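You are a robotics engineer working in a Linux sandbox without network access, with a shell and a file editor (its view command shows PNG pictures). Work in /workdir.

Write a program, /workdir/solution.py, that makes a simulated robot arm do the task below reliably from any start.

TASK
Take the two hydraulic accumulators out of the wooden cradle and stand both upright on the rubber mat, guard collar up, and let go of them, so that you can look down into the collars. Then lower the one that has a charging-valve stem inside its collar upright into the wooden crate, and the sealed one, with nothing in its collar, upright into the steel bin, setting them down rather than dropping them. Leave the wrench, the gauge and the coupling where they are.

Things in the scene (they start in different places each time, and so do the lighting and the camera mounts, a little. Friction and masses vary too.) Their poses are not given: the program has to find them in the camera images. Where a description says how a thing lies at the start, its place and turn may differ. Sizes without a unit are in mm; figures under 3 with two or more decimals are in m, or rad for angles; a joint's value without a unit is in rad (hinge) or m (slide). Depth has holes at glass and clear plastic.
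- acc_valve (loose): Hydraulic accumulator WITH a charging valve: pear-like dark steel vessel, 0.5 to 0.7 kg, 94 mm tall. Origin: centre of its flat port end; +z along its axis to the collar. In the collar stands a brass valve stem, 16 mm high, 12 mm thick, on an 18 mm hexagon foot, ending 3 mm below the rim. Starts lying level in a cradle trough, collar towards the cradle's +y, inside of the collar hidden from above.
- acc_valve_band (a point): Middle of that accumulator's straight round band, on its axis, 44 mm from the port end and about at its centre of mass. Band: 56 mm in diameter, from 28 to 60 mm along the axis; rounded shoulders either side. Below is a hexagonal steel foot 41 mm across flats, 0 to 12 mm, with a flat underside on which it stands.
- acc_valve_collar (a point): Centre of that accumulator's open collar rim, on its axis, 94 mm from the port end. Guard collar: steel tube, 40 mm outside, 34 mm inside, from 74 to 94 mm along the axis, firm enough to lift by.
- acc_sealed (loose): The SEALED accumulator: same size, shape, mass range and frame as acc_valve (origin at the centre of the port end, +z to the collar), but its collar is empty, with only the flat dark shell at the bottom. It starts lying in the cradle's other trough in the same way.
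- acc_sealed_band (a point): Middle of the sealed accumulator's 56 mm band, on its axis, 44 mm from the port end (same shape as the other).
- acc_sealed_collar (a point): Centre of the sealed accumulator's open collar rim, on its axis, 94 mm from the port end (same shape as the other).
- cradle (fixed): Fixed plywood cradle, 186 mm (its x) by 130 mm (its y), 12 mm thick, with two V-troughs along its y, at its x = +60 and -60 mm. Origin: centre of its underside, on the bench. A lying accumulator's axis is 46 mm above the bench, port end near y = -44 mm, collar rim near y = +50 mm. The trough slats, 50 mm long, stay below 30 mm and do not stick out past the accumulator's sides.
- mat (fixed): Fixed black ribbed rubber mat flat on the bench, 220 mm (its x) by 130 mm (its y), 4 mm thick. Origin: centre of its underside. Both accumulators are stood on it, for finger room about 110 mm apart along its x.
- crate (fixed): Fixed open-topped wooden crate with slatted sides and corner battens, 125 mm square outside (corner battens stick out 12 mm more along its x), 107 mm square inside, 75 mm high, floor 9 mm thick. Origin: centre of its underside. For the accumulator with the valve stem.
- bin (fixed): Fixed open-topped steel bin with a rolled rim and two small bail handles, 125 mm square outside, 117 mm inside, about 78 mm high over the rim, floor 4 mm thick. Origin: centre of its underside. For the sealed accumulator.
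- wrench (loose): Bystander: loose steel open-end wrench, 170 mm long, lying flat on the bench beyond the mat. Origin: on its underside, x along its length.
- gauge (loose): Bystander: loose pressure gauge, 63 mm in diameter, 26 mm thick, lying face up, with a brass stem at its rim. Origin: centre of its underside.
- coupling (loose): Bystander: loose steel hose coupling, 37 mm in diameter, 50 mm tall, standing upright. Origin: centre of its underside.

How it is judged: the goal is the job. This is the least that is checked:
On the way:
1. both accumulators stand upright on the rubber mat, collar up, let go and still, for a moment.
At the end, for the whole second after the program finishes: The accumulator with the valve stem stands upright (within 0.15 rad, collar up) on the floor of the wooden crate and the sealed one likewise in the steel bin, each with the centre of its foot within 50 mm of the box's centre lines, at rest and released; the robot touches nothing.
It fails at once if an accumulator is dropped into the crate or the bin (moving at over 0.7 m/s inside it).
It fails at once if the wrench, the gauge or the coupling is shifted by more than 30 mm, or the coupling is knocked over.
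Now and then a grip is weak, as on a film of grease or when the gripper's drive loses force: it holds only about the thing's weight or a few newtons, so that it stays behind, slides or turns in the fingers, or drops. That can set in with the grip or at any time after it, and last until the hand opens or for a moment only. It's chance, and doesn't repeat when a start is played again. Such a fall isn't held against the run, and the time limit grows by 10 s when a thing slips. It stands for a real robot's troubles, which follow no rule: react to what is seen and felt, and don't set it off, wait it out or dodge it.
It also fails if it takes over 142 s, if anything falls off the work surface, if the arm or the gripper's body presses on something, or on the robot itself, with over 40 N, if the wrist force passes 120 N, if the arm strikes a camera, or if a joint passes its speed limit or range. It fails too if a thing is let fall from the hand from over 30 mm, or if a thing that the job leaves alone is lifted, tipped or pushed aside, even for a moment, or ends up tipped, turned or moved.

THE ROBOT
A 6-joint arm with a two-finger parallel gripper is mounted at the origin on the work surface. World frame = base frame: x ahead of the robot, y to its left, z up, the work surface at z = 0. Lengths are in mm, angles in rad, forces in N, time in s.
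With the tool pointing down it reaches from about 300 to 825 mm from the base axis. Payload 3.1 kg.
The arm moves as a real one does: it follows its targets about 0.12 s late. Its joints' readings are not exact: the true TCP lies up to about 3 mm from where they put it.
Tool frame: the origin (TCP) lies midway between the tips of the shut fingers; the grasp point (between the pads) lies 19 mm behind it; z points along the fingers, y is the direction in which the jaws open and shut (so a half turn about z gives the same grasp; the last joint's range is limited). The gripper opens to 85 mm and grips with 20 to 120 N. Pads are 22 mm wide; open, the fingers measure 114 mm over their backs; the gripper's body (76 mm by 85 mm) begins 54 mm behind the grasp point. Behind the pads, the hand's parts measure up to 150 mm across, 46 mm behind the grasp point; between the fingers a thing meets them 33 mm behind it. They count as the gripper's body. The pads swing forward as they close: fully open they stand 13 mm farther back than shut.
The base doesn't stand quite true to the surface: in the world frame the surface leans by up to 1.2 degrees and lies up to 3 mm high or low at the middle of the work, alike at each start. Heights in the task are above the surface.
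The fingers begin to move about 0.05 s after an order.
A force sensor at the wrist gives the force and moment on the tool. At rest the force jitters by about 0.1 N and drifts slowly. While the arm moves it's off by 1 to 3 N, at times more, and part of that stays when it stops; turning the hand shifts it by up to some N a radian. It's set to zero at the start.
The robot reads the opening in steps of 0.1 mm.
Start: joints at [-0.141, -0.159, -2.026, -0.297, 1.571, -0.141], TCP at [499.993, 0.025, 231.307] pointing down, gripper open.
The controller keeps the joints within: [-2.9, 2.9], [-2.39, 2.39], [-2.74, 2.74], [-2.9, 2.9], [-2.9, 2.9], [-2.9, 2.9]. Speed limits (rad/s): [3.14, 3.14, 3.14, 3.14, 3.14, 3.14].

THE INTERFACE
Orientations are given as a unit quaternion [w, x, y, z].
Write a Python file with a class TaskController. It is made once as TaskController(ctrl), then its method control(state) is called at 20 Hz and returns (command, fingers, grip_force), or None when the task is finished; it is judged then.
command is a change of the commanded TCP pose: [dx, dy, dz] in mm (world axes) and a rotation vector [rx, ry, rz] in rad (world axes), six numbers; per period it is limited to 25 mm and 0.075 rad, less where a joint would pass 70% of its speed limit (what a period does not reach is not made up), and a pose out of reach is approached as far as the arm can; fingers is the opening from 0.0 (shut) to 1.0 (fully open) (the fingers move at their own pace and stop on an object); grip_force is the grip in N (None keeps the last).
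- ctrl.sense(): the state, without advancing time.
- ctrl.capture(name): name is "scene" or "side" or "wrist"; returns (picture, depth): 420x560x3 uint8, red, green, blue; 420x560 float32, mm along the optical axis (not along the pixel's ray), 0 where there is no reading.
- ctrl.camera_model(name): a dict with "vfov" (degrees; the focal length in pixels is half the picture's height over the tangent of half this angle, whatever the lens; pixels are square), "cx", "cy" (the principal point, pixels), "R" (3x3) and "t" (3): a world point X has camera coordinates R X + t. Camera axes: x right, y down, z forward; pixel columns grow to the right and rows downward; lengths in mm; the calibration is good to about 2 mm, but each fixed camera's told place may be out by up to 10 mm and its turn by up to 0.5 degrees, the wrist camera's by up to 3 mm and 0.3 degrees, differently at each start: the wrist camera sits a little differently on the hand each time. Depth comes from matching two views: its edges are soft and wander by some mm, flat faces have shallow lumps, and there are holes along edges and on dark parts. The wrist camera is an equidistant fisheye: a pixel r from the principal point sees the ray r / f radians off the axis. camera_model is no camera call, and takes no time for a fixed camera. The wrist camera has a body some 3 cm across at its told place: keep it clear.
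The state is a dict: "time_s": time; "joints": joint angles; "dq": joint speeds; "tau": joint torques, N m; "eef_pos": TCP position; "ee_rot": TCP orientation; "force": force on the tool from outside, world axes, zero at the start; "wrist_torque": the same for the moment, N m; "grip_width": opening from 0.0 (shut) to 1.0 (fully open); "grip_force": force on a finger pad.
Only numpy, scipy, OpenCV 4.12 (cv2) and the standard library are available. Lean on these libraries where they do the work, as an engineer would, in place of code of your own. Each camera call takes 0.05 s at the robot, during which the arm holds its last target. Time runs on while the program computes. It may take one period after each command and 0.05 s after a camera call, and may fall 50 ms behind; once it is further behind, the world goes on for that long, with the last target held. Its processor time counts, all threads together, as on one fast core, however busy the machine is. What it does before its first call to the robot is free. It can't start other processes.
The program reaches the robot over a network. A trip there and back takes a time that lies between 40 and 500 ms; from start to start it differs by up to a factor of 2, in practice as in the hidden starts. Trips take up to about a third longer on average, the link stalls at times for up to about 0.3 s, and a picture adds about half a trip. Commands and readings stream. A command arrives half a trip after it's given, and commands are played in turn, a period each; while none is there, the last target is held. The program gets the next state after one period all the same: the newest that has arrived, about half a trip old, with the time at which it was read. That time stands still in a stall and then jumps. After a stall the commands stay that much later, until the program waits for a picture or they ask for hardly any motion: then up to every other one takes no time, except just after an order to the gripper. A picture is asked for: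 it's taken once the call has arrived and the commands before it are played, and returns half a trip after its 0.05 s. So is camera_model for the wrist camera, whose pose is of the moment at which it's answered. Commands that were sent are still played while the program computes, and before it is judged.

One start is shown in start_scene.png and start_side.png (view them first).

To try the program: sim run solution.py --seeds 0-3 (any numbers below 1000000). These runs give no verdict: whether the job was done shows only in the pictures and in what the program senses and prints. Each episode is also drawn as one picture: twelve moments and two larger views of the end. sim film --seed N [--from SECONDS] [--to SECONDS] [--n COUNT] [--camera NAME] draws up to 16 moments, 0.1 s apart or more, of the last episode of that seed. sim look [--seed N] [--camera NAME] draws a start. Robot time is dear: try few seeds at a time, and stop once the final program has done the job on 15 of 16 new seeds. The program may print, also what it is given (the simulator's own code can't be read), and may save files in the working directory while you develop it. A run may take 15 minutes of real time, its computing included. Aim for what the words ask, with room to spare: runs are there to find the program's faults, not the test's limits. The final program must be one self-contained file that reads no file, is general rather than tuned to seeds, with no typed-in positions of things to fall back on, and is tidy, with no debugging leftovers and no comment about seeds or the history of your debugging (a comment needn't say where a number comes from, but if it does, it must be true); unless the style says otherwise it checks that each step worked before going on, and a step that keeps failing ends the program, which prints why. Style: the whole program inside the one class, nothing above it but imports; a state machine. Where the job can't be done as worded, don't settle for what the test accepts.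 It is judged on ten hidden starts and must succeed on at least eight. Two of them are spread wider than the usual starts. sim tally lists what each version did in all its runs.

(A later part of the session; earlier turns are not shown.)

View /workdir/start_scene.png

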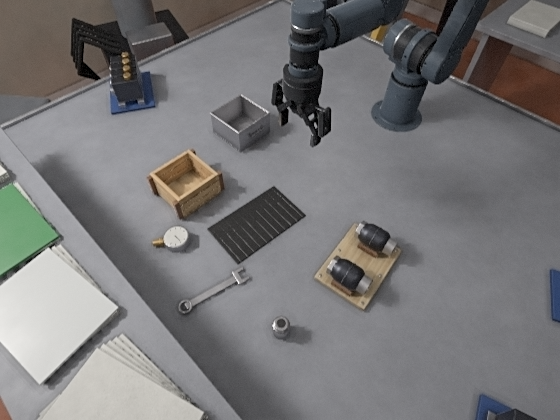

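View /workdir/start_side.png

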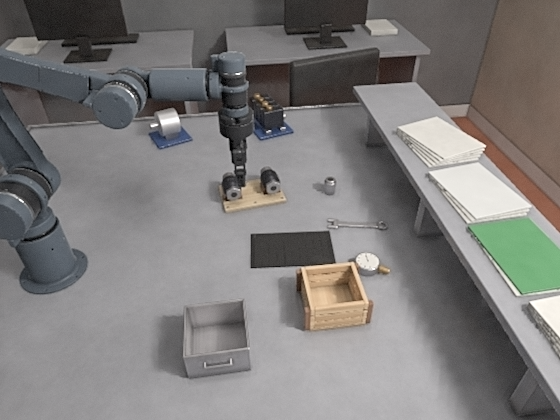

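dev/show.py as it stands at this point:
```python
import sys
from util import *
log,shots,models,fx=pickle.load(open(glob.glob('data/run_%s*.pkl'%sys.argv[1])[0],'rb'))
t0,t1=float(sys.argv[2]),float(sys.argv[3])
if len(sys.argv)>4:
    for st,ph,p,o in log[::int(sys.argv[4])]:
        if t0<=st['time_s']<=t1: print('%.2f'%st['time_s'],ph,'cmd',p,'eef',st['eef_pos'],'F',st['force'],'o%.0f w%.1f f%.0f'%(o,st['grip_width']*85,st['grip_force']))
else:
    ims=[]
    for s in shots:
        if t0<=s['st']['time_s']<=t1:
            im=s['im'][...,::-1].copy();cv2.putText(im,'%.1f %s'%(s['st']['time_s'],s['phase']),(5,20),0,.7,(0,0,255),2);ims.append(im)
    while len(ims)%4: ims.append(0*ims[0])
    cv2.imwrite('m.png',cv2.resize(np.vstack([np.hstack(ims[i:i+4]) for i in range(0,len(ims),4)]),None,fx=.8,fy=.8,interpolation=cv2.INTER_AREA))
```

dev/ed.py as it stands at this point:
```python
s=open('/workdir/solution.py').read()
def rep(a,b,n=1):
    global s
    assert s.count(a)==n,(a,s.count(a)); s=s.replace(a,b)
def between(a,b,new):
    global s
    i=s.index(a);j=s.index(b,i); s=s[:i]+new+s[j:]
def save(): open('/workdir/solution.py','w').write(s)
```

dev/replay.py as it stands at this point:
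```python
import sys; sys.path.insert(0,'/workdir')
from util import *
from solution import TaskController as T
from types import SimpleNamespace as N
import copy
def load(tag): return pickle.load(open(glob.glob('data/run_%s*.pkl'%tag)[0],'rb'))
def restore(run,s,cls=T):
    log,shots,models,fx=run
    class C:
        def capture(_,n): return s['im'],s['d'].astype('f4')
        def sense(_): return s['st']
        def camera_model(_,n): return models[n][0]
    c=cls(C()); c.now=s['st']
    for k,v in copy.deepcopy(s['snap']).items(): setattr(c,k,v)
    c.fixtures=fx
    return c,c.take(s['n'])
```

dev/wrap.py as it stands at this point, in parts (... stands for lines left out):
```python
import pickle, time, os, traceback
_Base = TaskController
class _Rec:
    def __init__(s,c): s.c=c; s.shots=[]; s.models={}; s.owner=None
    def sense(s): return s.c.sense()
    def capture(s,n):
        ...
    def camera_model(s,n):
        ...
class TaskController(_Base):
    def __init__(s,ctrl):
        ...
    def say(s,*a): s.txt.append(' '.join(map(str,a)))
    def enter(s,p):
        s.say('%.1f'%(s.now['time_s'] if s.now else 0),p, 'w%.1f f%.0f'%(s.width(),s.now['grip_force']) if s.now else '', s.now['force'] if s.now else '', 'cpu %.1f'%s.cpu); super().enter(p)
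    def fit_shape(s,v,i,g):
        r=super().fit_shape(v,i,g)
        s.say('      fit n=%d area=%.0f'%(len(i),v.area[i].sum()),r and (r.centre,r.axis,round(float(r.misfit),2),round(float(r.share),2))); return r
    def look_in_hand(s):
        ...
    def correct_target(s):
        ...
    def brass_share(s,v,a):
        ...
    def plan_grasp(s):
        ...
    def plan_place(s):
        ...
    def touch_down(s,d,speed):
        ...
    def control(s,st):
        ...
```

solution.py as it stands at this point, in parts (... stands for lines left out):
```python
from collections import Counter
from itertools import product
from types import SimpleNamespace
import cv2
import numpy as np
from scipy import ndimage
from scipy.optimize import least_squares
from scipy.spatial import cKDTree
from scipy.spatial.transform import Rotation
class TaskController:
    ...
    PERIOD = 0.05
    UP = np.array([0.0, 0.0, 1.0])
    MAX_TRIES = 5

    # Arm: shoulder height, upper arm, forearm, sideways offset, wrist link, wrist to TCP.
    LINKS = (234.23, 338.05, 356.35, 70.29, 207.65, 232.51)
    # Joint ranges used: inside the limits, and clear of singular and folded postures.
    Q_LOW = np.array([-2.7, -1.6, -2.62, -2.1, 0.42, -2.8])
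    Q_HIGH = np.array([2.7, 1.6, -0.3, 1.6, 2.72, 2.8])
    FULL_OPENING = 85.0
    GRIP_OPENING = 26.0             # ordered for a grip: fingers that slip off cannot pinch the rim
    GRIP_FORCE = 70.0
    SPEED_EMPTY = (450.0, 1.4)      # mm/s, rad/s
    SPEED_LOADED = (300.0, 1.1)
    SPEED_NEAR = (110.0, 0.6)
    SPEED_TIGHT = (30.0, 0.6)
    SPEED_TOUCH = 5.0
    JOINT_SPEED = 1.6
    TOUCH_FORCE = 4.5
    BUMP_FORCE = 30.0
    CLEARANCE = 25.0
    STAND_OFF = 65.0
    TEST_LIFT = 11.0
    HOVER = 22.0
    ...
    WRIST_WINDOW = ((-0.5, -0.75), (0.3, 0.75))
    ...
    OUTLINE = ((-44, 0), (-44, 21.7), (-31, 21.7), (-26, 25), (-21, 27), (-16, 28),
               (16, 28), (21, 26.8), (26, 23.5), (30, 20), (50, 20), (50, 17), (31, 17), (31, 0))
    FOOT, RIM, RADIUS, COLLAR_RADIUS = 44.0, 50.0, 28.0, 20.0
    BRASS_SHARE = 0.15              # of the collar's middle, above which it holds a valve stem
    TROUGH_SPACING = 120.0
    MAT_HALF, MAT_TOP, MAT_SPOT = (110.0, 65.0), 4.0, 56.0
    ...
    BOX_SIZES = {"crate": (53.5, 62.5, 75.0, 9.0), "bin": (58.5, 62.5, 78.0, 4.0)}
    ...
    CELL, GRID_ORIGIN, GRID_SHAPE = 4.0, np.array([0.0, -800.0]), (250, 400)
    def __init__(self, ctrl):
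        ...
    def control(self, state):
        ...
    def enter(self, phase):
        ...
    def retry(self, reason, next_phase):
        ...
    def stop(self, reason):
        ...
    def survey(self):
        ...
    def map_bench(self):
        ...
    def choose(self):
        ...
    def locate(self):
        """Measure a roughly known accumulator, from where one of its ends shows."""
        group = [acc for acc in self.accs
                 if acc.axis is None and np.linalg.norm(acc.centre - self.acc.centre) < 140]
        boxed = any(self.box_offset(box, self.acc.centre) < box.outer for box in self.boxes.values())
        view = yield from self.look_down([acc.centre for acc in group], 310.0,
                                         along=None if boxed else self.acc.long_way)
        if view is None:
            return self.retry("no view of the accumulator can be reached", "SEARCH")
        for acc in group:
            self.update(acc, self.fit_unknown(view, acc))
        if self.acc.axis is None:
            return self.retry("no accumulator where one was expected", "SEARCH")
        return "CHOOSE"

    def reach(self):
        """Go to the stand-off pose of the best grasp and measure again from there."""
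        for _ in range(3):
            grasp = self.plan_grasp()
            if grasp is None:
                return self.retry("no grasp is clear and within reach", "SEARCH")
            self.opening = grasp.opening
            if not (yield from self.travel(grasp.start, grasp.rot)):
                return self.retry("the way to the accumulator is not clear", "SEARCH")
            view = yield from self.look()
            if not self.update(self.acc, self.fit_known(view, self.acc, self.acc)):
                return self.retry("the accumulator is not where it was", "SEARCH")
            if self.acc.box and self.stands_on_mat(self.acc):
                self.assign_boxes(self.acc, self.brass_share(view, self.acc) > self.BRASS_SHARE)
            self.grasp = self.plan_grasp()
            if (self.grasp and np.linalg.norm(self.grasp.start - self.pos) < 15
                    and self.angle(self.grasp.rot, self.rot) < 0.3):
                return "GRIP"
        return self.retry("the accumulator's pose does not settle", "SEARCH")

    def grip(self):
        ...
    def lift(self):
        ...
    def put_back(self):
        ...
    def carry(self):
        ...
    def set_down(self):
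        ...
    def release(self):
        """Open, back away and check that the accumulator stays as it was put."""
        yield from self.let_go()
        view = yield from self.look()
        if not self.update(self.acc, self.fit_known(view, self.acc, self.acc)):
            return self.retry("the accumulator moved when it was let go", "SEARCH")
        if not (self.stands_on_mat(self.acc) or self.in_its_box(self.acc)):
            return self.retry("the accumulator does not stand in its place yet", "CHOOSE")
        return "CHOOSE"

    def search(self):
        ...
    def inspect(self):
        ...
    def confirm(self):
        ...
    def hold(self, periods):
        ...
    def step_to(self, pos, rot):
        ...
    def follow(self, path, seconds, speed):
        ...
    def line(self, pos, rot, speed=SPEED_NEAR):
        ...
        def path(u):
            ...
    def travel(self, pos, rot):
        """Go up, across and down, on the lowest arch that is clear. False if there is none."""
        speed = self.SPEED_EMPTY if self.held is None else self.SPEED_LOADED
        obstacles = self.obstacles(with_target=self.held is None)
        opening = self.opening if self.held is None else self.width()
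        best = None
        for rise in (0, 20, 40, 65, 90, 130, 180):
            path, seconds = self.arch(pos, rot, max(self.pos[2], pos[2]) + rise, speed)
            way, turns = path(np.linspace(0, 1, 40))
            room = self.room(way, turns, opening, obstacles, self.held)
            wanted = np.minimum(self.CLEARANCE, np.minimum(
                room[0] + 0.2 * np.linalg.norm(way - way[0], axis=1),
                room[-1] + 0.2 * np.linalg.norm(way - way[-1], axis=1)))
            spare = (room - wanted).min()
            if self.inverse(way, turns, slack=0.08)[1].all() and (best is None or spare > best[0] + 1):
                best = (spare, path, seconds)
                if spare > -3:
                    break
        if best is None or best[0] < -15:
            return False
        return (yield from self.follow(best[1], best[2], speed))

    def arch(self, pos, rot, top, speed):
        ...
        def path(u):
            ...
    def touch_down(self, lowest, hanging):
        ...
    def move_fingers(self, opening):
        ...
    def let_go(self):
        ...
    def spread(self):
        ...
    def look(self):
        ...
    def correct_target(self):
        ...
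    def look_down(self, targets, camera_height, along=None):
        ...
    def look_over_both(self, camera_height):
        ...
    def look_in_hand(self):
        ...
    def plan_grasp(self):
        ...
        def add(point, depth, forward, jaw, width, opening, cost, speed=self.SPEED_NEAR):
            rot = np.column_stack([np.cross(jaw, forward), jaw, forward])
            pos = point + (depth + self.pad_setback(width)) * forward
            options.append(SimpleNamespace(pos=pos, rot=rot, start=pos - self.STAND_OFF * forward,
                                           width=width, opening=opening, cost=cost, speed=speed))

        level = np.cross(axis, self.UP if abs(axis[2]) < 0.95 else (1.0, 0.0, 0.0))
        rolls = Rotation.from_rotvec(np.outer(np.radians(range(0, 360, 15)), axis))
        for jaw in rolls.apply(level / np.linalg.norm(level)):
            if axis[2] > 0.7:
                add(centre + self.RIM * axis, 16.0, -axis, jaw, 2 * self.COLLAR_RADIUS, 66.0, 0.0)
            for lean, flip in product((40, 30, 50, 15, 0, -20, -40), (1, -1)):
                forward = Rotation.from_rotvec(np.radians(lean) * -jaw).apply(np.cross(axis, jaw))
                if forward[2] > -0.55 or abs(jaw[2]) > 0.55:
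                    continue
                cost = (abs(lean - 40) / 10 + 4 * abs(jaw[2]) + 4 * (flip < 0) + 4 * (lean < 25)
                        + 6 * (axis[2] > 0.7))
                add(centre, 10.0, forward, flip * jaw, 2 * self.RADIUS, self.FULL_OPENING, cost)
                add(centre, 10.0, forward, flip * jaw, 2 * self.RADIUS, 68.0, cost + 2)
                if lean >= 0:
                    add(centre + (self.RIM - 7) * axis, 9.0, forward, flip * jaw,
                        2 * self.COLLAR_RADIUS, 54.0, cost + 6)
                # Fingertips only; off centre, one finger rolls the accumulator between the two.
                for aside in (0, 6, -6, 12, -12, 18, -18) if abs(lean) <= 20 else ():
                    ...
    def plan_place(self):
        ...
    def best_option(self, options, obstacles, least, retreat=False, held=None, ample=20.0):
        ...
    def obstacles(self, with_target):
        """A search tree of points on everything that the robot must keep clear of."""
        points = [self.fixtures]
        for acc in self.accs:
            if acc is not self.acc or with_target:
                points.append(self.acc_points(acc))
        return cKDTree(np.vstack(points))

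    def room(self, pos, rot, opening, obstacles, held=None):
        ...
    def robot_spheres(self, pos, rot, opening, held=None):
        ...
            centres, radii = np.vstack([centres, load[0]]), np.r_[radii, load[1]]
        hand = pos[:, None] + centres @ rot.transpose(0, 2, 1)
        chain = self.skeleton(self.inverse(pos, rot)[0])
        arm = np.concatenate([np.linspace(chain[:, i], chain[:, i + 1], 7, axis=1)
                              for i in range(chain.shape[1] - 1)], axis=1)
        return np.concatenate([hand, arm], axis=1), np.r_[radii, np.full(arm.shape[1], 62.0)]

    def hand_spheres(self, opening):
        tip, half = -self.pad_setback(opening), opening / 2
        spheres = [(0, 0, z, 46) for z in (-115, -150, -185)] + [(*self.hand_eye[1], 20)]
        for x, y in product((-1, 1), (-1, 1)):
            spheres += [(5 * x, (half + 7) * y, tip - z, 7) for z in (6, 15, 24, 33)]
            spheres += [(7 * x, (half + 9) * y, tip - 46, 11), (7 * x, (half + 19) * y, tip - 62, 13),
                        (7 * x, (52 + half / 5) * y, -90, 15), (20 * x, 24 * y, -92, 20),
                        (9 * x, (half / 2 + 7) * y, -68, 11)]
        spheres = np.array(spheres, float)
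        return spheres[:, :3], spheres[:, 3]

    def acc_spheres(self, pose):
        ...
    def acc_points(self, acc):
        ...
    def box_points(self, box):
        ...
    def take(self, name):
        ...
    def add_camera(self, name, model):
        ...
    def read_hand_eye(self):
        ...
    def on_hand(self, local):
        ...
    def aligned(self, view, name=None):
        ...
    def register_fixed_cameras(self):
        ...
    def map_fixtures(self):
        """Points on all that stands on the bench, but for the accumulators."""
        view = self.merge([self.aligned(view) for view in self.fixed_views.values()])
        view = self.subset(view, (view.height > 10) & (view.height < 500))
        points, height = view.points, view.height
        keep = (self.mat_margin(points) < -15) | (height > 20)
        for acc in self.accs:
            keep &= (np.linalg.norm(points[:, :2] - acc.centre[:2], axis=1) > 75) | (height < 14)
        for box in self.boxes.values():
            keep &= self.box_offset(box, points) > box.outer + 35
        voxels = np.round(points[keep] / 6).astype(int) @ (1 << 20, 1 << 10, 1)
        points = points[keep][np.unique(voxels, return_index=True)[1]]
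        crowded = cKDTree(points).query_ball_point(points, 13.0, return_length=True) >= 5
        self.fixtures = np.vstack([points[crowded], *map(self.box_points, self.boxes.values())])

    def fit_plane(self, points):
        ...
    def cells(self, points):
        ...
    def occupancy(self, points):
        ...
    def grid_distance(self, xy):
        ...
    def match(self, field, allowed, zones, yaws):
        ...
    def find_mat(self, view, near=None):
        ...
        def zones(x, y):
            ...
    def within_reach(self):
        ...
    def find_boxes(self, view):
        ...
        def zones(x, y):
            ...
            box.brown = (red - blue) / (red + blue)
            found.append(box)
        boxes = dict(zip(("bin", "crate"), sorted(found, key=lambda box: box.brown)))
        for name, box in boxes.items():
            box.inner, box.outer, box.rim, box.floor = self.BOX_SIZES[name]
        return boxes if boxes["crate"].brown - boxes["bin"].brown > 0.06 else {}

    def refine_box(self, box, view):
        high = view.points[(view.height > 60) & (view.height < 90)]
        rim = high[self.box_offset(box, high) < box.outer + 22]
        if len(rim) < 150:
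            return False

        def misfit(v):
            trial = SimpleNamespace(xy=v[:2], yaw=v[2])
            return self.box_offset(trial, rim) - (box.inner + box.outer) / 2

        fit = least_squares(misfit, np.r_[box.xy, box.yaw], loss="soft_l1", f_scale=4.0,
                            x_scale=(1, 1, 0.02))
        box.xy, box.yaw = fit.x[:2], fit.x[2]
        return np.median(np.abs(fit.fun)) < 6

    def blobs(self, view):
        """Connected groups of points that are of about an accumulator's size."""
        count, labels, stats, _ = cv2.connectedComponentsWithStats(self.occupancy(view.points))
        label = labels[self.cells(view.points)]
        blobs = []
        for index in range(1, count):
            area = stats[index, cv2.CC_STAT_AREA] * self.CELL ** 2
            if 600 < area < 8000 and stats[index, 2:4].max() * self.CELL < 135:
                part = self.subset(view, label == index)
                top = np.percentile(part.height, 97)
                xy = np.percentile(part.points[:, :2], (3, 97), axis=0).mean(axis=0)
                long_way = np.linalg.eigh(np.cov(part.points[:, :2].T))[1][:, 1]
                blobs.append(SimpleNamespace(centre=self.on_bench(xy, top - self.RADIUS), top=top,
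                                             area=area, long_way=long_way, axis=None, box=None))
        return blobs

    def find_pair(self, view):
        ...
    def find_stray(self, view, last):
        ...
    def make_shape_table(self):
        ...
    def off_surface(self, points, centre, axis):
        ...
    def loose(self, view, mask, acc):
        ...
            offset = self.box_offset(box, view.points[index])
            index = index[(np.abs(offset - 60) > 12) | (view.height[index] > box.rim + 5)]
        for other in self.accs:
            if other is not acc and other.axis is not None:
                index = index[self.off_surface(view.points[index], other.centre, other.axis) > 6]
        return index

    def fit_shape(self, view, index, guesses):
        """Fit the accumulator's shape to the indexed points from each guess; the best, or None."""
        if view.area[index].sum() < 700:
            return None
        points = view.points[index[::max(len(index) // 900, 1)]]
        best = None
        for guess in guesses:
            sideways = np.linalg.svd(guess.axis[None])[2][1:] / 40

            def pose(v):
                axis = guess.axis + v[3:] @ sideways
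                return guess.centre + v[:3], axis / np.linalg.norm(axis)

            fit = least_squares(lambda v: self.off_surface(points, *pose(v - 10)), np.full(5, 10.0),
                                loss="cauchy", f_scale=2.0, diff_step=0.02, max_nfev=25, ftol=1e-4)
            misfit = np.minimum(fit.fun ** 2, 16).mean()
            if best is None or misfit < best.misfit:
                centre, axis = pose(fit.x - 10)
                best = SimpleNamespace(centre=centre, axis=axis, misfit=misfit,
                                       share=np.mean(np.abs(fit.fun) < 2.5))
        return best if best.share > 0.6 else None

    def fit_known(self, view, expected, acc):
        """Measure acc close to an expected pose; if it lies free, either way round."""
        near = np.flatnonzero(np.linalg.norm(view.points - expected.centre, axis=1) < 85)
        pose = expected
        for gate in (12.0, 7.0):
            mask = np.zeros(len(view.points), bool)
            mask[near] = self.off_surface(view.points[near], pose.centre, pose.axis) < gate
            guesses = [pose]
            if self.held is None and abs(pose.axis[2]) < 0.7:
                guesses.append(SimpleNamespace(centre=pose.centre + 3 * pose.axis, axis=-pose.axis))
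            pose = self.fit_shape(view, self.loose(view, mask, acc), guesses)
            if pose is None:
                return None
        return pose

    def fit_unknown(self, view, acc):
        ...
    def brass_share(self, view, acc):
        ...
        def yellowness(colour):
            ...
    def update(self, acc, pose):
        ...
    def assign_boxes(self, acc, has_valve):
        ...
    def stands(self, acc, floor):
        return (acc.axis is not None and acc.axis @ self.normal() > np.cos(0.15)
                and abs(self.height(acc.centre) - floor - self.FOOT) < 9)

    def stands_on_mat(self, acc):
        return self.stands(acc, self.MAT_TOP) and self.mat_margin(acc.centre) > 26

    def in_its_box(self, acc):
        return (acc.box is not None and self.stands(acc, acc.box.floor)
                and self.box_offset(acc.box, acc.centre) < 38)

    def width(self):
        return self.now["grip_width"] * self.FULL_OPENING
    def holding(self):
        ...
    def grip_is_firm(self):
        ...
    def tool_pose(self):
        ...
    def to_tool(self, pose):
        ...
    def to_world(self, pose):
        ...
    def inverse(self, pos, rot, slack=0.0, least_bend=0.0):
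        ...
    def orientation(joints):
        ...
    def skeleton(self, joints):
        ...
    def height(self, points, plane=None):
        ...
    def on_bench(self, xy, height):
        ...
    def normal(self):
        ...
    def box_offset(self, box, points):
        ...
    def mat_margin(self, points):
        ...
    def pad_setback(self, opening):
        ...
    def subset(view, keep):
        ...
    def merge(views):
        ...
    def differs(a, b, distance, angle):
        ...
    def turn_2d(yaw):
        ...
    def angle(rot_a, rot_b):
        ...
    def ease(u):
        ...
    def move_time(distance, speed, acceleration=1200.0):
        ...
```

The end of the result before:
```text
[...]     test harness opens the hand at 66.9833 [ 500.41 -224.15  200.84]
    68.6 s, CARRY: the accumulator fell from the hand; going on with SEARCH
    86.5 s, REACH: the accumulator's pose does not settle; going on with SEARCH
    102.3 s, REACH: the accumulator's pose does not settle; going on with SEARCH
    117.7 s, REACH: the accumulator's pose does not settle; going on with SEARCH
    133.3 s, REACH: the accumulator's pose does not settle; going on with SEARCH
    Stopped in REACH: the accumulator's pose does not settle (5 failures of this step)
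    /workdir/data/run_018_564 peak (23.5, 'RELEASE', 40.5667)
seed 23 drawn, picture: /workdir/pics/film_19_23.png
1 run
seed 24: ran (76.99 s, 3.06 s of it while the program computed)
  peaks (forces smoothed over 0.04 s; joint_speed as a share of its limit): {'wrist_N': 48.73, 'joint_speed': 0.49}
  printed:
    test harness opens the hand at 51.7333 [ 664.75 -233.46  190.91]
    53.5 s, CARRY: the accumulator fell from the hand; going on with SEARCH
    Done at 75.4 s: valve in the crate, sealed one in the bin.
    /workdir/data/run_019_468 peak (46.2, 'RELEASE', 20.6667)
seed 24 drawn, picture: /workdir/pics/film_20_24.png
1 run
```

```bash
cd /workdir; sed -n '/SEARCH/,$p' data/run_018*.txt | head -50;  python3 dev/show.py 018 68 87
```

View /workdir/m.png

```text
68.6 SEARCH w26.0 f0 [-0.16 -0.25 -0.32] cpu 3.1
   sync [ 0.52 -1.37  1.65] 0.002
72.1 LOCATE w85.0 f0 [-0.06 -0.07 -0.32] cpu 3.1
   sync [-0.91 -1.29  0.06] 0.007
      fit n=5969 area=3424 (array([ 443.18, -286.63,   39.46]), array([-0.99,  0.12, -0.  ]), 1.15, 0.97)
      fit n=5859 area=3386 (array([ 442.85, -286.61,   39.53]), array([-0.99,  0.12, -0.  ]), 0.77, 0.99)
      fit n=5852 area=3382 (array([ 443.06, -286.61,   39.49]), array([-0.99,  0.12, -0.  ]), 0.81, 0.99)
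73.7 CHOOSE w85.0 f0 [-0.12  0.02 -0.3 ] cpu 3.2
73.9 REACH w85.0 f0 [ 0.01 -0.12 -0.14] cpu 3.4
   grasp (array([ 443.14, -286.62,   24.3 ]), array([ 0., -0., -1.]), np.float64(8.0), array([-0.71,  0.35, -2.2 , -0.98,  1.57,  2.55]))
   sync [ 0.43 -0.06  0.03] 0.002
      fit n=10346 area=3429 (array([ 445.88, -282.82,   40.41]), array([-0.99,  0.11, -0.  ]), 0.78, 0.98)
      fit n=10300 area=3412 (array([ 445.99, -282.77,   40.39]), array([-0.99,  0.11, -0.  ]), 0.75, 0.98)
   grasp (array([ 446.95, -300.98,   29.6 ]), array([ 0.26, -0.03, -0.96]), np.float64(22.5), array([-0.8 ,  0.43, -2.32, -1.39,  1.74,  2.47]))
   grasp (array([ 446.95, -300.98,   29.6 ]), array([ 0.26, -0.03, -0.96]), np.float64(22.5), array([-0.8 ,  0.43, -2.32, -1.39,  1.74,  2.47]))
   sync [ 0.05 -0.2  -0.08] 0.004
      fit n=8826 area=3106 (array([ 445.35, -282.54,   40.77]), array([ 0.99, -0.12,  0.07]), 1.85, 0.92)
      fit n=8502 area=2954 (array([ 445.33, -282.49,   40.68]), array([ 0.99, -0.12,  0.07]), 1.32, 0.96)
   grasp (array([ 440.37, -300.02,   29.86]), array([-0.25,  0.03, -0.97]), np.float64(22.5), array([-0.67,  0.38, -1.97, -0.55,  1.44, -0.54]))
   grasp (array([ 440.37, -300.02,   29.86]), array([-0.25,  0.03, -0.97]), np.float64(22.5), array([-0.67,  0.38, -1.97, -0.55,  1.44, -0.54]))
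   sync [ 0.32 -0.15  0.03] 0.004
      fit n=6432 area=2254 (array([ 443.45, -285.51,   39.93]), array([-0.99,  0.11, -0.  ]), 0.44, 0.99)
      fit n=6426 area=2251 (array([ 443.45, -285.55,   39.92]), array([-0.99,  0.11, -0.  ]), 0.41, 1.0)
   grasp (array([ 443.52, -285.56,   24.72]), array([ 0., -0., -1.]), np.float64(8.0), array([-0.71,  0.35, -2.2 , -0.98,  1.57,  2.54]))
86.5 SEARCH w65.0 f0 [-0.01 -0.4  -0.33] cpu 4.2
   sync [-0.28 -0.37 -0.75] 0.009
88.5 LOCATE w85.0 f0 [ 0.04 -0.31 -0.39] cpu 4.3
   sync [ 0.06 -0.19  0.29] 0.008
      fit n=5966 area=3413 (array([ 441.18, -286.13,   39.17]), array([-0.99,  0.12,  0.  ]), 1.61, 0.93)
      fit n=5627 area=3274 (array([ 441.21, -286.29,   39.13]), array([-0.99,  0.12,  0.  ]), 0.78, 0.98)
      fit n=5624 area=3272 (array([ 441.31, -286.18,   39.14]), array([-0.99,  0.12,  0.01]), 0.73, 0.99)
90.0 CHOOSE w85.0 f0 [-0.02 -0.29 -0.53] cpu 4.4
90.2 REACH w85.0 f0 [ 0.14 -0.1  -0.39] cpu 4.5
   grasp (array([ 441.39, -286.19,   23.95]), array([ 0., -0., -1.]), np.float64(8.0), array([-0.71,  0.35, -2.21, -0.99,  1.57,  2.56]))
   sync [ 0.16 -0.28  0.05] 0.003
      fit n=10238 area=3416 (array([ 445.97, -282.05,   40.2 ]), array([-0.99,  0.1 ,  0.  ]), 0.73, 0.98)
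      fit n=10243 area=3418 (array([ 445.99, -282.06,   40.17]), array([-0.99,  0.11,  0.  ]), 0.73, 0.98)
   grasp (array([ 447.  , -300.27,   29.37]), array([ 0.26, -0.03, -0.96]), np.float64(22.5), array([-0.8 ,  0.43, -2.32, -1.39,  1.74,  2.47]))
   grasp (array([ 447.  , -300.27,   29.37]), array([ 0.26, -0.03, -0.96]), np.float64(22.5), array([-0.8 ,  0.43, -2.32, -1.39,  1.74,  2.47]))
   sync [ 0.03 -0.08 -0.15] 0.005
      fit n=9114 area=3244 (array([ 445.2 , -282.65,   40.5 ]), array([ 0.99, -0.12,  0.07]), 2.13, 0.9)
      fit n=8706 area=3050 (array([ 445.14, -282.9 ,   40.38]), array([ 0.99, -0.13,  0.06]), 1.42, 0.95)
   grasp (array([ 440.  , -300.39,   29.56]), array([-0.25,  0.03, -0.97]), np.float64(22.5), array([-0.67,  0.38, -1.97, -0.55,  1.44, -0.53]))
   grasp (array([ 440.  , -300.39,   29.56]), array([-0.25,  0.03, -0.97]), np.float64(22.5), array([-0.67,  0.38, -1.97, -0.55,  1.44, -0.53]))
   sync [ 0.48 -0.18  0.29] 0.010
      fit n=6394 area=2246 (array([ 443.54, -285.64,   39.59]), array([-0.99,  0.11,  0.  ]), 0.49, 1.0)
      fit n=6393 area=2246 (array([ 443.64, -285.6 ,   39.58]), array([-0.99,  0.1 ,  0.  ]), 0.52, 0.99)
   grasp (array([ 443.71, -285.61,   24.39]), array([ 0., -0., -1.]), np.float64(8.0), array([-0.71,  0.35, -2.2 , -0.98,  1.57,  2.54]))
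102.3 SEARCH w65.0 f0 [ 0.19 -0.33 -0.49] cpu 5.4
   sync [-0.12 -0.1  -0.8 ] 0.011
```

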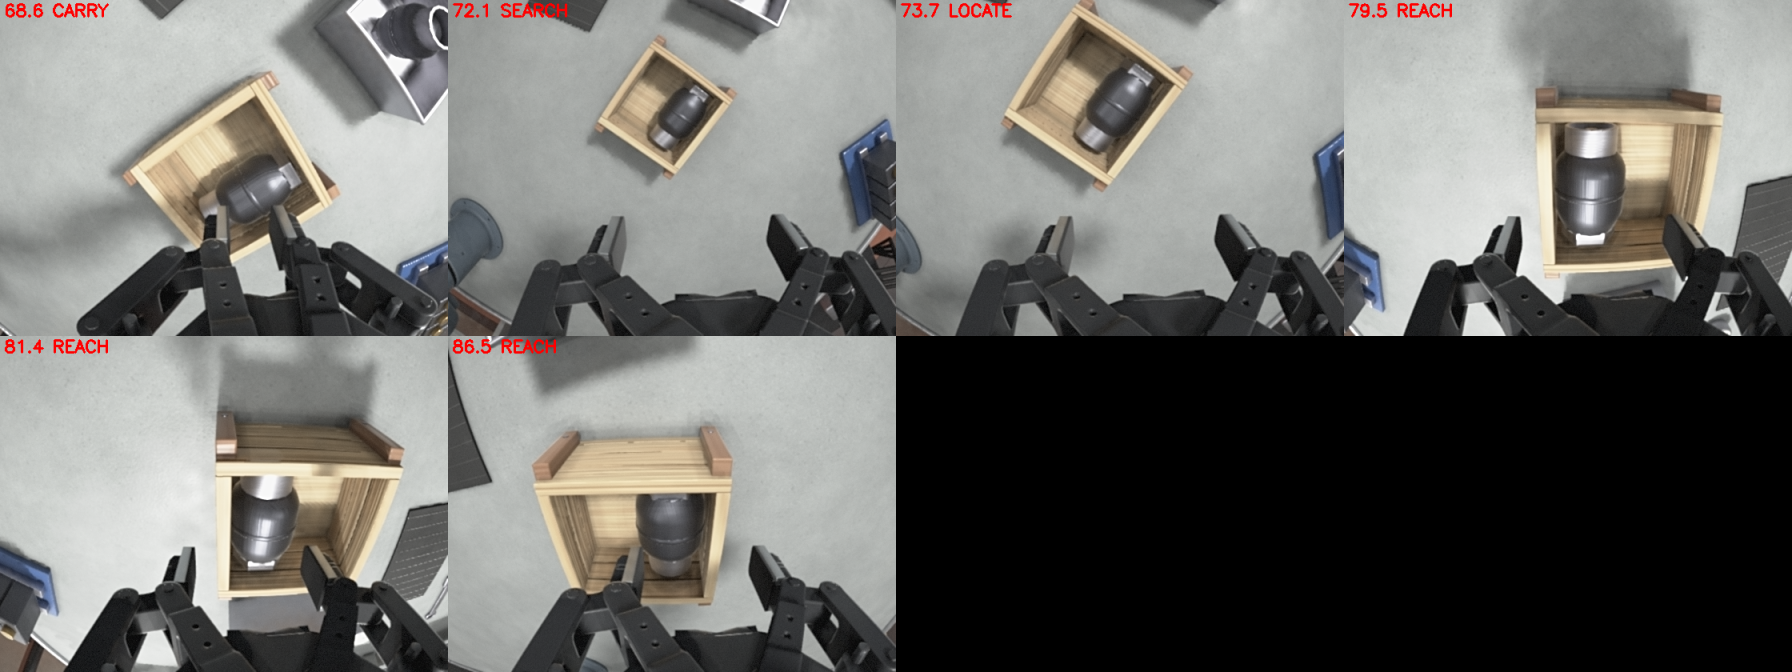

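```bash
cd /workdir/dev; python3 - <<'E'
from ed import *
rep("(0, 6, -6, 12, -12, 18, -18) if","(0, 4, -4, 8, -8) if")
rep('''        for x, y in product((-1, 1), (-1, 1)):
            spheres +=''','''        spheres += [(0, y, tip - 10, 5) for y in np.linspace(-half, half, 11)]
        for x, y in product((-1, 1), (-1, 1)):
            spheres +=''')
rep('''    def hand_spheres(self, opening):
''','''    def hand_spheres(self, opening):
        """Body, camera, the gap that the pads sweep, and the fingers, in the tool frame."""
''')
rep('''        """Fit the accumulator's shape to the indexed points from each guess; the best, or None."""''',
'''        """Fit the accumulator's shape to the indexed points from each guess; the best, or None.

        A later guess replaces an earlier one only if its misfit is below margin times the other's.
        """''')
rep("def fit_shape(self, view, index, guesses):","def fit_shape(self, view, index, guesses, margin=1.0):")
rep("misfit < best.misfit:","misfit < margin * best.misfit:")
rep("self.loose(view, mask, acc), guesses)","self.loose(view, mask, acc), guesses, margin=0.75)")
rep('''        boxed = any(self.box_offset(box, self.acc.centre) < box.outer for box in self.boxes.values())
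        view = yield from self.look_down([acc.centre for acc in group], 310.0,
                                         along=None if boxed else self.acc.long_way)
''','''        along = None if self.box_round(self.acc) else self.acc.long_way
        view = yield from self.look_down([acc.centre for acc in group], 310.0, along)
''')
rep('''            view = yield from self.look()
            if not self.update(self.acc, self.fit_known(view, self.acc, self.acc)):
                return self.retry("the accumulator is not where''','''            view = yield from self.look()
            if self.box_round(self.acc):
                self.refine_box(self.box_round(self.acc), view)
            if not self.update(self.acc, self.fit_known(view, self.acc, self.acc)):
                return self.retry("the accumulator is not where''')
rep('''    def in_its_box(self''','''    def box_round(self, acc):
        """The box that an accumulator is in, or None."""
        return next((box for box in self.boxes.values()
                     if self.box_offset(box, acc.centre) < box.outer), None)

    def in_its_box(self''')
between("    def refine_box(","    def blobs(",'''    def refine_box(self, box, view):
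        """Move a box to where its rim is seen; False if it is not seen."""
        high = view.points[(view.height > 60) & (view.height < 90)]
        rim = high[np.abs(self.box_offset(box, high) - box.outer) < 24]
        if len(rim) < 150:
            return False

        def misfit(v):
            trial = SimpleNamespace(xy=v[:2], yaw=v[2])
            return self.box_offset(trial, rim) - (box.inner + box.outer) / 2

        fit = least_squares(misfit, np.r_[box.xy, box.yaw], loss="cauchy", f_scale=4.0,
                            x_scale=(1, 1, 0.02))
        if np.median(np.abs(fit.fun)) > 6:
            return False
        box.xy, box.yaw = fit.x[:2], fit.x[2]
        return True

''')
rep('''        self.fixtures = np.vstack([points[crowded], *map(self.box_points, self.boxes.values())])''','''        self.fixtures = points[crowded]''')
rep('''"""Points on all that stands on the bench, but for the accumulators."""''','''"""Points on all that stands on the bench, but for the accumulators and the boxes."""''')
rep("        points = [self.fixtures]\n","        points = [self.fixtures, *map(self.box_points, self.boxes.values())]\n")
rep('''                return self.retry("no grasp is clear and within reach", "SEARCH")''','''                return self.retry("the accumulator lies where no grasp is clear", "SEARCH")''')
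save()
w=open('wrap.py').read()
w=w.replace("def fit_shape(s,v,i,g):","def fit_shape(s,v,i,g,margin=1.0):").replace("super().fit_shape(v,i,g)","super().fit_shape(v,i,g,margin)")
open('wrap.py','w').write(w)
E
cd ..; cat > dev/t6.py <<'E'
from replay import *
run=load('018')
for s in [s for s in run[1] if s['phase']=='REACH' and s['st']['time_s']>75][:3]:
    c,v=restore(run,s);b=c.box_round(c.acc);o=b.xy.copy();print(c.refine_box(b,v),b.xy-o);c.update(c.acc,c.fit_known(v,c.acc,c.acc));print(c.acc.centre,c.acc.axis,c.plan_grasp())
# wrong-way prior must still flip; box refinement from the MAP view
for tag in('007','009','011','014','015'):
  run=load(tag)
  for s in run[1]:
    if s['phase']=='REACH' and abs(s['snap']['acc'].axis[2])<.5:
        c,v=restore(run,s);a=c.acc.axis;p=c.fit_known(v,N(centre=c.acc.centre,axis=-a),c.acc);print(p and round(p.axis@a,2),end=' ')
    if s['phase']=='MAP':
        c,v=restore(run,s);v.height=c.height(v.points,c.fit_plane(v.points));nx=[x for x in run[1] if x['phase']=='LOCATE'][0]['snap']['boxes']
        for k,b in c.boxes.items(): o=b.xy.copy();print(c.refine_box(b,v),b.xy-o,b.xy-nx[k].xy,end=' ')
  print()
E
OMP_NUM_THREADS=1 python3 dev/t6.py; OMP_NUM_THREADS=1 python3 dev/mc.py | head -8; cat solution.py | sed -n 95,330p
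```

```text
True [-7.429  1.518]
[ 445.685 -282.823   40.412] [-0.994  0.109 -0.005] None
True [-9.454  1.135]
[ 444.239 -282.48    40.391] [-0.993  0.114 -0.005] None
True [-3.321 -1.725]
[ 443.363 -285.516   39.894] [-0.994  0.106 -0.005] None
True [-7.114  5.939] [-0.019  0.113] True [ 0.785 -0.897] [0.098 0.16 ] 1.0 1.0 
True [-0.25  -3.165] [0.097 0.141] True [-1.817 -4.656] [-0.038  0.177] 1.0 1.0 1.0 
True [2.231 4.214] [-0.058  0.081] True [10.637  2.115] [0.111 0.139] 1.0 1.0 
True [6.384 5.296] [-0.089  0.078] True [5.094 2.293] [0.115 0.188] 1.0 1.0 1.0 
True [8.617 0.46 ] [0.076 0.144] True [3.398 2.282] [0.02 0.22] 1.0 1.0 1.0 
cradle Counter({'stand': 80})
bench Counter({'stand': 74, 'lay': 6})
crate Counter({'nograsp': 33, 'lay': 31, 'stand': 16})
bin Counter({'nograsp': 52, 'lay': 22, 'stand': 6})
[np.float64(0.6772673733804476), np.float64(0.0)]
[np.float64(0.0), np.float64(0.5474537037037037)]
[np.float64(0.0), np.float64(0.7439678284182306)]
[np.float64(0.0), np.float64(0.6334134615384616)]
        self.enter("SURVEY")

    # ------------------------------------------------------------------ state machine

    def control(self, state):
        self.now = state
        if self.pos is None:
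            self.pos, self.rot = self.tool_pose()
        while self.phase in self.states:
            try:
                return next(self.step), self.opening / self.FULL_OPENING, self.GRIP_FORCE
            except StopIteration as finished:
                self.enter(finished.value)
        return None

    def enter(self, phase):
        self.phase = phase
        self.step = self.states[phase]() if phase in self.states else None

    def retry(self, reason, next_phase):
        """Go on to next_phase, unless this step has failed too often."""
        key = (self.phase, id(self.acc))
        self.failures[key] += 1
        if self.failures[key] >= self.MAX_TRIES:
            return self.stop(f"{reason} ({self.MAX_TRIES} failures of this step)")
        print(f"{self.now['time_s']:.1f} s, {self.phase}: {reason}; going on with {next_phase}")
        return next_phase

    def stop(self, reason):
        print(f"Stopped in {self.phase}: {reason}")
        return "FAILED"

    # ------------------------------------------------------------------ states

    def survey(self):
        """Find the mat, the boxes and the accumulators roughly, with the fixed cameras."""
        yield from self.hold(1)
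        for name in ("scene", "side"):
            view = self.take(name)
            view.plane = self.fit_plane(view.points)
            view.height = self.height(view.points, view.plane)
            view.mat = self.find_mat(view)
            self.fixed_views[name] = view
        self.read_hand_eye()
        scene, side = self.fixed_views.values()
        if scene.mat is None:
            return self.retry("the mat is not seen", "SURVEY")
        self.mat, self.plane = scene.mat, scene.plane
        self.register_fixed_cameras()
        both = self.merge([self.aligned(view) for view in (scene, side)])
        self.boxes = self.find_boxes(both)
        if not self.boxes:
            return self.retry("the crate and the bin are not both seen", "SURVEY")
        self.accs = self.find_pair(self.aligned(scene)) or self.find_pair(both)
        if not self.accs:
            return self.retry("the two accumulators are not seen", "SURVEY")
        self.map_fixtures()
        return "MAP"

    def map_bench(self):
        """Measure the bench, the mat and the boxes with the wrist camera."""
        corners = np.array(list(product((-1, 1), (-1, 1))))
        targets = [self.on_bench(self.mat.xy + (corners * self.MAT_HALF) @ self.turn_2d(-self.mat.yaw), 0)]
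        targets += [self.box_points(box) for box in self.boxes.values()]
        view = yield from self.look_down(np.vstack(targets), 440.0)
        if view is None:
            return self.retry("no clear way to a view of the boxes", "MAP")
        plane = self.fit_plane(view.points)
        view.height = self.height(view.points, plane)
        mat = self.find_mat(view, near=self.mat.xy)
        if mat is None or not all([self.refine_box(b, view) for b in self.boxes.values()]):
            return self.retry("the wrist camera does not find the mat and both boxes", "MAP")
        for acc in self.accs:
            acc.centre[:2] += mat.xy - self.mat.xy
        self.mat, self.plane = mat, plane
        self.register_fixed_cameras()
        self.map_fixtures()
        return "CHOOSE"

    def choose(self):
        """Pick the next job from where the accumulators are."""
        yield from self.hold(1)
        if all(acc.box for acc in self.accs):
            waiting = [acc for acc in self.accs if not self.in_its_box(acc)]
            if not waiting:
                return "CONFIRM"
        else:
            waiting = [acc for acc in self.accs if not self.stands_on_mat(acc)]
            if not waiting:
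                return "INSPECT"
        if not any(acc is self.acc for acc in waiting):
            self.acc = min(waiting, key=lambda acc: np.hypot(*acc.centre[:2]))
        return "LOCATE" if self.acc.axis is None else "REACH"

    def locate(self):
        """Measure a roughly known accumulator, from where one of its ends shows."""
        group = [acc for acc in self.accs
                 if acc.axis is None and np.linalg.norm(acc.centre - self.acc.centre) < 140]
        along = None if self.box_round(self.acc) else self.acc.long_way
        view = yield from self.look_down([acc.centre for acc in group], 310.0, along)
        if view is None:
            return self.retry("no view of the accumulator can be reached", "SEARCH")
        for acc in group:
            self.update(acc, self.fit_unknown(view, acc))
        if self.acc.axis is None:
            return self.retry("no accumulator where one was expected", "SEARCH")
        return "CHOOSE"

    def reach(self):
        """Go to the stand-off pose of the best grasp and measure again from there."""
        for _ in range(3):
            grasp = self.plan_grasp()
            if grasp is None:
                return self.retry("the accumulator lies where no grasp is clear", "SEARCH")
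            self.opening = grasp.opening
            if not (yield from self.travel(grasp.start, grasp.rot)):
                return self.retry("the way to the accumulator is not clear", "SEARCH")
            view = yield from self.look()
            if self.box_round(self.acc):
                self.refine_box(self.box_round(self.acc), view)
            if not self.update(self.acc, self.fit_known(view, self.acc, self.acc)):
                return self.retry("the accumulator is not where it was", "SEARCH")
            if self.acc.box and self.stands_on_mat(self.acc):
                self.assign_boxes(self.acc, self.brass_share(view, self.acc) > self.BRASS_SHARE)
            self.grasp = self.plan_grasp()
            if (self.grasp and np.linalg.norm(self.grasp.start - self.pos) < 15
                    and self.angle(self.grasp.rot, self.rot) < 0.3):
                return "GRIP"
        return self.retry("the accumulator's pose does not settle", "SEARCH")

    def grip(self):
        """Move in and shut the fingers; their width and force tell whether the grip is good."""
        grasp = self.grasp
        self.opening = grasp.opening
        clear = ((yield from self.line(grasp.start, grasp.rot))
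                 and (yield from self.line(grasp.pos, grasp.rot, grasp.speed)))
        yield from self.hold(3)
        if clear:
            yield from self.move_fingers(self.GRIP_OPENING)
            if abs(self.width() - grasp.width) < 5 and self.grip_is_firm():
                self.held = self.to_tool(self.acc)
                self.held.centre[1] = 0.0
                return "LIFT"
        yield from self.let_go()
        return self.retry("no firm grip on the accumulator", "REACH")

    def lift(self):
        """Lift a little and check that the accumulator came along."""
        yield from self.line(self.pos + self.TEST_LIFT * self.UP, self.rot)
        seen = yield from self.look_in_hand()
        if seen is None or self.differs(seen, self.held, 5.0, 0.2) or not self.grip_is_firm():
            return self.retry("the grip gave way on lifting", "PUT_BACK")
        self.held = seen if self.differs(seen, self.held, 3.0, 0.07) else self.held
        return "CARRY"

    def put_back(self):
        """Lower a badly held accumulator to where it came from, to grip it afresh."""
        if self.holding():
            yield from self.touch_down(self.grasp.pos[2], self.now["force"][2])
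        yield from self.let_go()
        return "REACH"

    def carry(self):
        """Bring the accumulator over its place, and see how it sits in the hand."""
        self.place = self.plan_place()
        if self.place is None:
            return self.stop("no clear place to put the accumulator down")
        arrived = yield from self.travel(self.place.pos + self.HOVER * self.UP, self.place.rot)
        seen = yield from self.look_in_hand()
        if not self.holding():
            return self.retry("the accumulator fell from the hand", "SEARCH")
        if seen is None:
            return self.retry("the accumulator is not recognised in the hand", "CARRY")
        if self.differs(seen, self.held, 4.0, 0.1):
            self.held = seen
            return self.retry("the accumulator moved in the fingers", "CARRY")
        return "SET_DOWN" if arrived else self.retry("the carry was interrupted", "CARRY")

    def set_down(self):
        """Lower until the support is felt, and check the pose before letting go."""
        hanging = self.now["force"][2]
        yield from self.line(self.place.pos + 6.0 * self.UP, self.place.rot)
        felt = yield from self.touch_down(self.place.pos[2] - 9.0, hanging)
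        seen = yield from self.look_in_hand()
        if not self.holding():
            return self.retry("the accumulator slid out of the fingers", "SEARCH")
        self.held = seen or self.held
        pose = self.to_world(self.held)
        gap = self.height(pose.centre) - self.place.height
        aligned = pose.axis @ self.place.axis > np.cos(0.2)
        if aligned and gap < (6.0 if felt else 3.0):
            self.update(self.acc, pose)
            return "RELEASE"
        yield from self.line(self.pos + self.HOVER * self.UP, self.rot)
        return self.retry("the accumulator did not come to rest squarely", "CARRY")

    def release(self):
        """Open, back away and check that the accumulator stays as it was put."""
        yield from self.let_go()
        view = yield from self.look()
        if not self.update(self.acc, self.fit_known(view, self.acc, self.acc)):
            return self.retry("the accumulator moved when it was let go", "SEARCH")
        if not (self.stands_on_mat(self.acc) or self.in_its_box(self.acc)):
            return self.retry("the accumulator does not stand in its place yet", "CHOOSE")
        return "CHOOSE"

    def search(self):
        """Find a lost accumulator, as something on the bench that was not there before."""
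        last = self.acc.centre if self.held is None else self.to_world(self.held).centre
        self.acc.axis = None
        if self.held is not None:
            yield from self.let_go()
        self.opening = self.FULL_OPENING
        view = yield from self.look_down([last], 400.0)
        found = view and self.find_stray(view, last)
        if found is None:
            views = [self.aligned(self.take(name), name) for name in self.fixed_views]
            found = self.find_stray(self.merge(views), last)
        if found is None:
            return self.retry("the accumulator is nowhere to be seen", "SEARCH")
        self.acc.centre, self.acc.long_way = found.centre, found.long_way
        return "LOCATE"

    def inspect(self):
        """Look down into both collars; the one with brass in it goes to the crate."""
        view = yield from self.look_over_both(300.0)
        if view is None:
            return self.retry("the accumulators are not both seen on the mat", "CHOOSE")
        if not all(self.stands_on_mat(acc) for acc in self.accs):
            return self.retry("an accumulator no longer stands on the mat", "CHOOSE")
        brass = [self.brass_share(view, acc) for acc in self.accs]
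        if not min(brass) < self.BRASS_SHARE < max(brass):
            return self.retry(f"cannot tell the collars apart {np.round(brass, 2)}", "INSPECT")
        self.assign_boxes(self.accs[0], brass[0] > brass[1])
        return "CHOOSE"
```

```bash
cd /workdir/dev; python3 - <<'E'
from ed import *
rep('''        yield from self.hold(1)
        for name in ("scene", "side"):''','''        if self.failures:
            yield from self.line(self.pos + 40 * self.UP, self.rot)  # the hand may hide something
            yield from self.hold(10)
        for name in ("scene", "side"):''')
rep('''        if scene.mat is None:
            return self.retry("the mat is not seen", "SURVEY")
        self.mat, self.plane = scene.mat, scene.plane
''','''        self.mat, self.plane = scene.mat or side.mat, scene.plane
        if self.mat is None:
            return self.retry("the mat is not seen", "SURVEY")
''')
rep('''        corners = np.array(list(product((-1, 1), (-1, 1))))
        targets = [self.on_bench(self.mat.xy + (corners * self.MAT_HALF) @ self.turn_2d(-self.mat.yaw), 0)]
        targets += [self.box_points(box) for box in self.boxes.values()]
''','''        corners = np.array(list(product((-1, 1), (-1, 1)))) * self.MAT_HALF
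        targets = [self.on_bench(self.mat.xy + corners @ self.turn_2d(self.mat.yaw).T, 0),
                   *map(self.box_points, self.boxes.values())]
''')
rep('''            keep &= (np.linalg.norm(points[:, :2] - acc.centre[:2], axis=1) > 75) | (height < 14)
''','''            yaw = np.arctan2(acc.long_way[1], acc.long_way[0])
            offset = np.abs((points - acc.centre)[:, :2] @ self.turn_2d(yaw))
            keep &= (offset > (80, 58)).any(axis=1) | (height < 14)
''')
rep("[-2.7, -1.6, -2.62,","[-2.7, -1.6, -2.68,")
rep("slack=0.08","slack=0.04")
rep('''            return self.box_offset(trial, rim) - (box.inner + box.outer) / 2
''','''            offset = self.box_offset(trial, rim)
            return offset - np.clip(offset, box.inner, box.outer) + 0.2 * (offset - middle)
''')
rep('''        high = view.points[(view.height > 60) & (view.height < 90)]
        rim = high[np.abs(self.box_offset(box, high) - box.outer) < 24]
''','''        high = view.points[np.abs(view.height - box.rim) < 12]
        middle = (box.inner + box.outer) / 2
        rim = high[np.abs(self.box_offset(box, high) - middle) < 26]
''')
rep('loss="cauchy", f_scale=4.0,','loss="soft_l1", f_scale=2.0,')
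rep("np.median(np.abs(fit.fun)) > 6","np.median(np.abs(fit.fun)) > 4")
save()
E
cd ..; OMP_NUM_THREADS=1 python3 dev/t6.py; cat > dev/t7.py <<'E'
from replay import *
import os
ims=[]
for f in sorted(glob.glob('data/run_*.pkl')):
    tag=os.path.basename(f)[4:7];run=load(tag);sh=run[1]
    class C:
        i=0
        def capture(s,n): s.i={'scene':0,'side':1,'wrist':2}[n]; return sh[s.i]['im'],sh[s.i]['d']
        def sense(s): return sh[s.i]['st']
        def camera_model(s,n): return run[2][n][0]
    c=T(C());c.now=sh[0]['st'];c.pos,c.rot=c.tool_pose()
    for _ in c.survey(): pass
    sc=[round(b.score,2) for b in c.boxes.values()],[round(float(b.brown),2) for b in c.boxes.values()],[round(v.mat.score,2) if v.mat else None for v in c.fixed_views.values()]
    c.look_down=lambda *a:(yield from ()) or c.take('wrist')
    g=c.map_bench()
    try: next(g)
    except StopIteration as e: r=e.value
    true=[x for x in sh if x['phase']=='REACH'][0]['snap']['accs']
    err=[round(float(np.linalg.norm(a.centre-b.centre)),1) for a,b in zip(c.accs,true)];ar=[int(a.area) for a in c.accs]
    c.accs=true;cs=[]
    for a in true:
        c.acc=a;g=c.plan_grasp();w=np.array([g.pos-k*g.rot[:,2] for k in(0,30,65)]);cs.append((round(float(g.cost),1),round(float(c.room(w,np.array([g.rot]*3),85,c.obstacles(False)).min()))))
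    print(tag,r,sc,round(c.mat.score,2),err,ar,cs,c.mat.xy,[b.xy.round() for b in c.boxes.values()])
E
OMP_NUM_THREADS=1 python3 dev/t7.py; awk 'length>105{print FILENAME": "FNR": "length}' solution.py
```

```text
True [-7.059  2.726]
[ 445.847 -282.804   40.39 ] [-0.994  0.109 -0.005] None
True [-9.481  2.465]
[ 444.192 -282.454   40.364] [-0.993  0.114 -0.005] None
True [-2.852 -0.361]
[ 443.332 -285.553   39.897] [-0.994  0.106 -0.005] None
True [-6.731  5.298] [ 0.364 -0.527] True [ 0.194 -2.047] [-0.493 -0.99 ] 1.0 1.0 
True [-0.993 -3.986] [-0.646 -0.68 ] True [-1.608 -5.741] [ 0.171 -0.907] 1.0 1.0 1.0 
True [2.819 3.732] [ 0.53  -0.402] True [10.198  1.269] [-0.329 -0.707] 1.0 1.0 
True [6.925 4.777] [ 0.452 -0.44 ] True [4.578 0.894] [-0.4   -1.212] 1.0 1.0 1.0 
True [ 7.867 -0.331] [-0.674 -0.647] True [3.246 1.001] [-0.132 -1.061] 1.0 1.0 1.0 
001 CHOOSE ([0.87, 0.94], [-0.01, 0.23], [0.75, 0.64]) 0.67 [11.5, 12.2] [4240, 4576] [(0.0, 19), (0.0, 24)] [526.  30.] [array([ 443., -250.]), array([ 662., -226.])]
002 CHOOSE ([0.87, 0.93], [-0.01, 0.19], [0.82, 0.67]) 0.74 [11.6, 12.0] [4416, 4496] [(0.0, 23), (0.0, 21)] [634. -18.] [array([ 428., -182.]), array([ 627., -245.])]
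003 CHOOSE ([0.81, 0.96], [0.0, 0.23], [0.64, 0.68]) 0.74 [13.6, 14.8] [4112, 3824] [(0.0, 22), (0.0, 22)] [594. -18.] [array([ 631., -251.]), array([ 464., -245.])]
004 CHOOSE ([0.83, 0.95], [0.0, 0.26], [0.79, 0.86]) 0.75 [15.2, 15.0] [4416, 4048] [(0.0, 24), (0.0, 24)] [578.  -6.] [array([ 671., -224.]), array([ 416., -310.])]
005 CHOOSE ([0.83, 0.98], [0.01, 0.22], [0.87, 0.73]) 0.74 [16.7, 18.5] [4080, 4528] [(0.0, 19), (0.0, 16)] [574.   2.] [array([ 424., -221.]), array([ 634., -266.])]
006 CHOOSE ([0.81, 0.9], [0.0, 0.23], [0.74, 0.72]) 0.77 [7.2, 15.1] [4464, 3632] [(0.0, 25), (0.0, 26)] [518.  18.] [array([ 662., -252.]), array([ 440., -261.])]
007 CHOOSE ([0.81, 0.89], [-0.02, 0.19], [0.7, 0.66]) 0.8 [13.0, 13.3] [4544, 4512] [(0.0, 19), (0.0, 23)] [474.  -2.] [array([ 599., -269.]), array([ 398., -228.])]
008 CHOOSE ([0.82, 0.95], [-0.01, 0.2], [0.77, 0.52]) 0.54 [9.8, 11.9] [4624, 4032] [(0.0, 21), (0.0, 24)] [582.  46.] [array([ 615., -241.]), array([ 415., -239.])]
009 CHOOSE ([0.87, 0.95], [0.01, 0.25], [0.74, 0.83]) 0.75 [10.1, 11.7] [4624, 3696] [(0.0, 14), (0.0, 22)] [626. -22.] [array([ 437., -318.]), array([ 600., -264.])]
010 CHOOSE ([0.84, 0.91], [-0.02, 0.21], [0.65, 0.49]) 0.77 [10.8, 12.8] [4352, 4080] [(0.0, 21), (0.0, 24)] [526.  30.] [array([ 395., -226.]), array([ 593., -264.])]
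011 CHOOSE ([0.83, 0.97], [0.0, 0.19], [0.66, 0.89]) 0.8 [19.2, 20.5] [4192, 4464] [(0.0, 20), (0.0, 23)] [526.  -6.] [array([ 645., -170.]), array([ 468., -225.])]
012 CHOOSE ([0.83, 0.91], [0.0, 0.24], [0.9, 0.86]) 0.73 [14.2, 17.7] [4288, 3968] [(0.0, 16), (0.0, 25)] [590.  70.] [array([ 691., -190.]), array([ 466., -215.])]
013 CHOOSE ([0.85, 0.92], [0.01, 0.2], [0.81, 0.61]) 0.79 [10.4, 11.6] [4416, 4432] [(0.0, 28), (0.0, 28)] [494.   6.] [array([ 563., -287.]), array([ 386., -180.])]
014 CHOOSE ([0.82, 0.93], [-0.0, 0.2], [0.82, 0.75]) 0.57 [8.4, 9.2] [4000, 3920] [(0.0, 22), (0.0, 27)] [450. -58.] [array([ 661., -293.]), array([ 407., -277.])]
015 CHOOSE ([0.89, 0.95], [0.01, 0.23], [0.89, 0.76]) 0.77 [11.6, 14.7] [4752, 4288] [(0.0, 21), (0.0, 25)] [498.  78.] [array([ 462., -258.]), array([ 653., -225.])]
017 CHOOSE ([0.87, 0.9], [-0.0, 0.22], [0.67, 0.76]) 0.7 [6.5, 7.4] [4320, 4640] [(0.0, 26), (0.0, 27)] [598. -34.] [array([ 674., -261.]), array([ 447., -261.])]
018 CHOOSE ([0.91, 0.92], [-0.01, 0.22], [0.67, 0.77]) 0.68 [6.3, 7.3] [4320, 4640] [(0.0, 26), (0.0, 27)] [598. -34.] [array([ 673., -261.]), array([ 447., -261.])]
019 CHOOSE ([0.81, 0.95], [0.0, 0.22], [0.77, 0.58]) 0.7 [11.2, 10.9] [4368, 4336] [(0.0, 23), (0.0, 24)] [486. -18.] [array([ 668., -245.]), array([ 491., -222.])]
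solution.py: 945: 142
solution.py: 1163: 109
solution.py: 1167: 109
```

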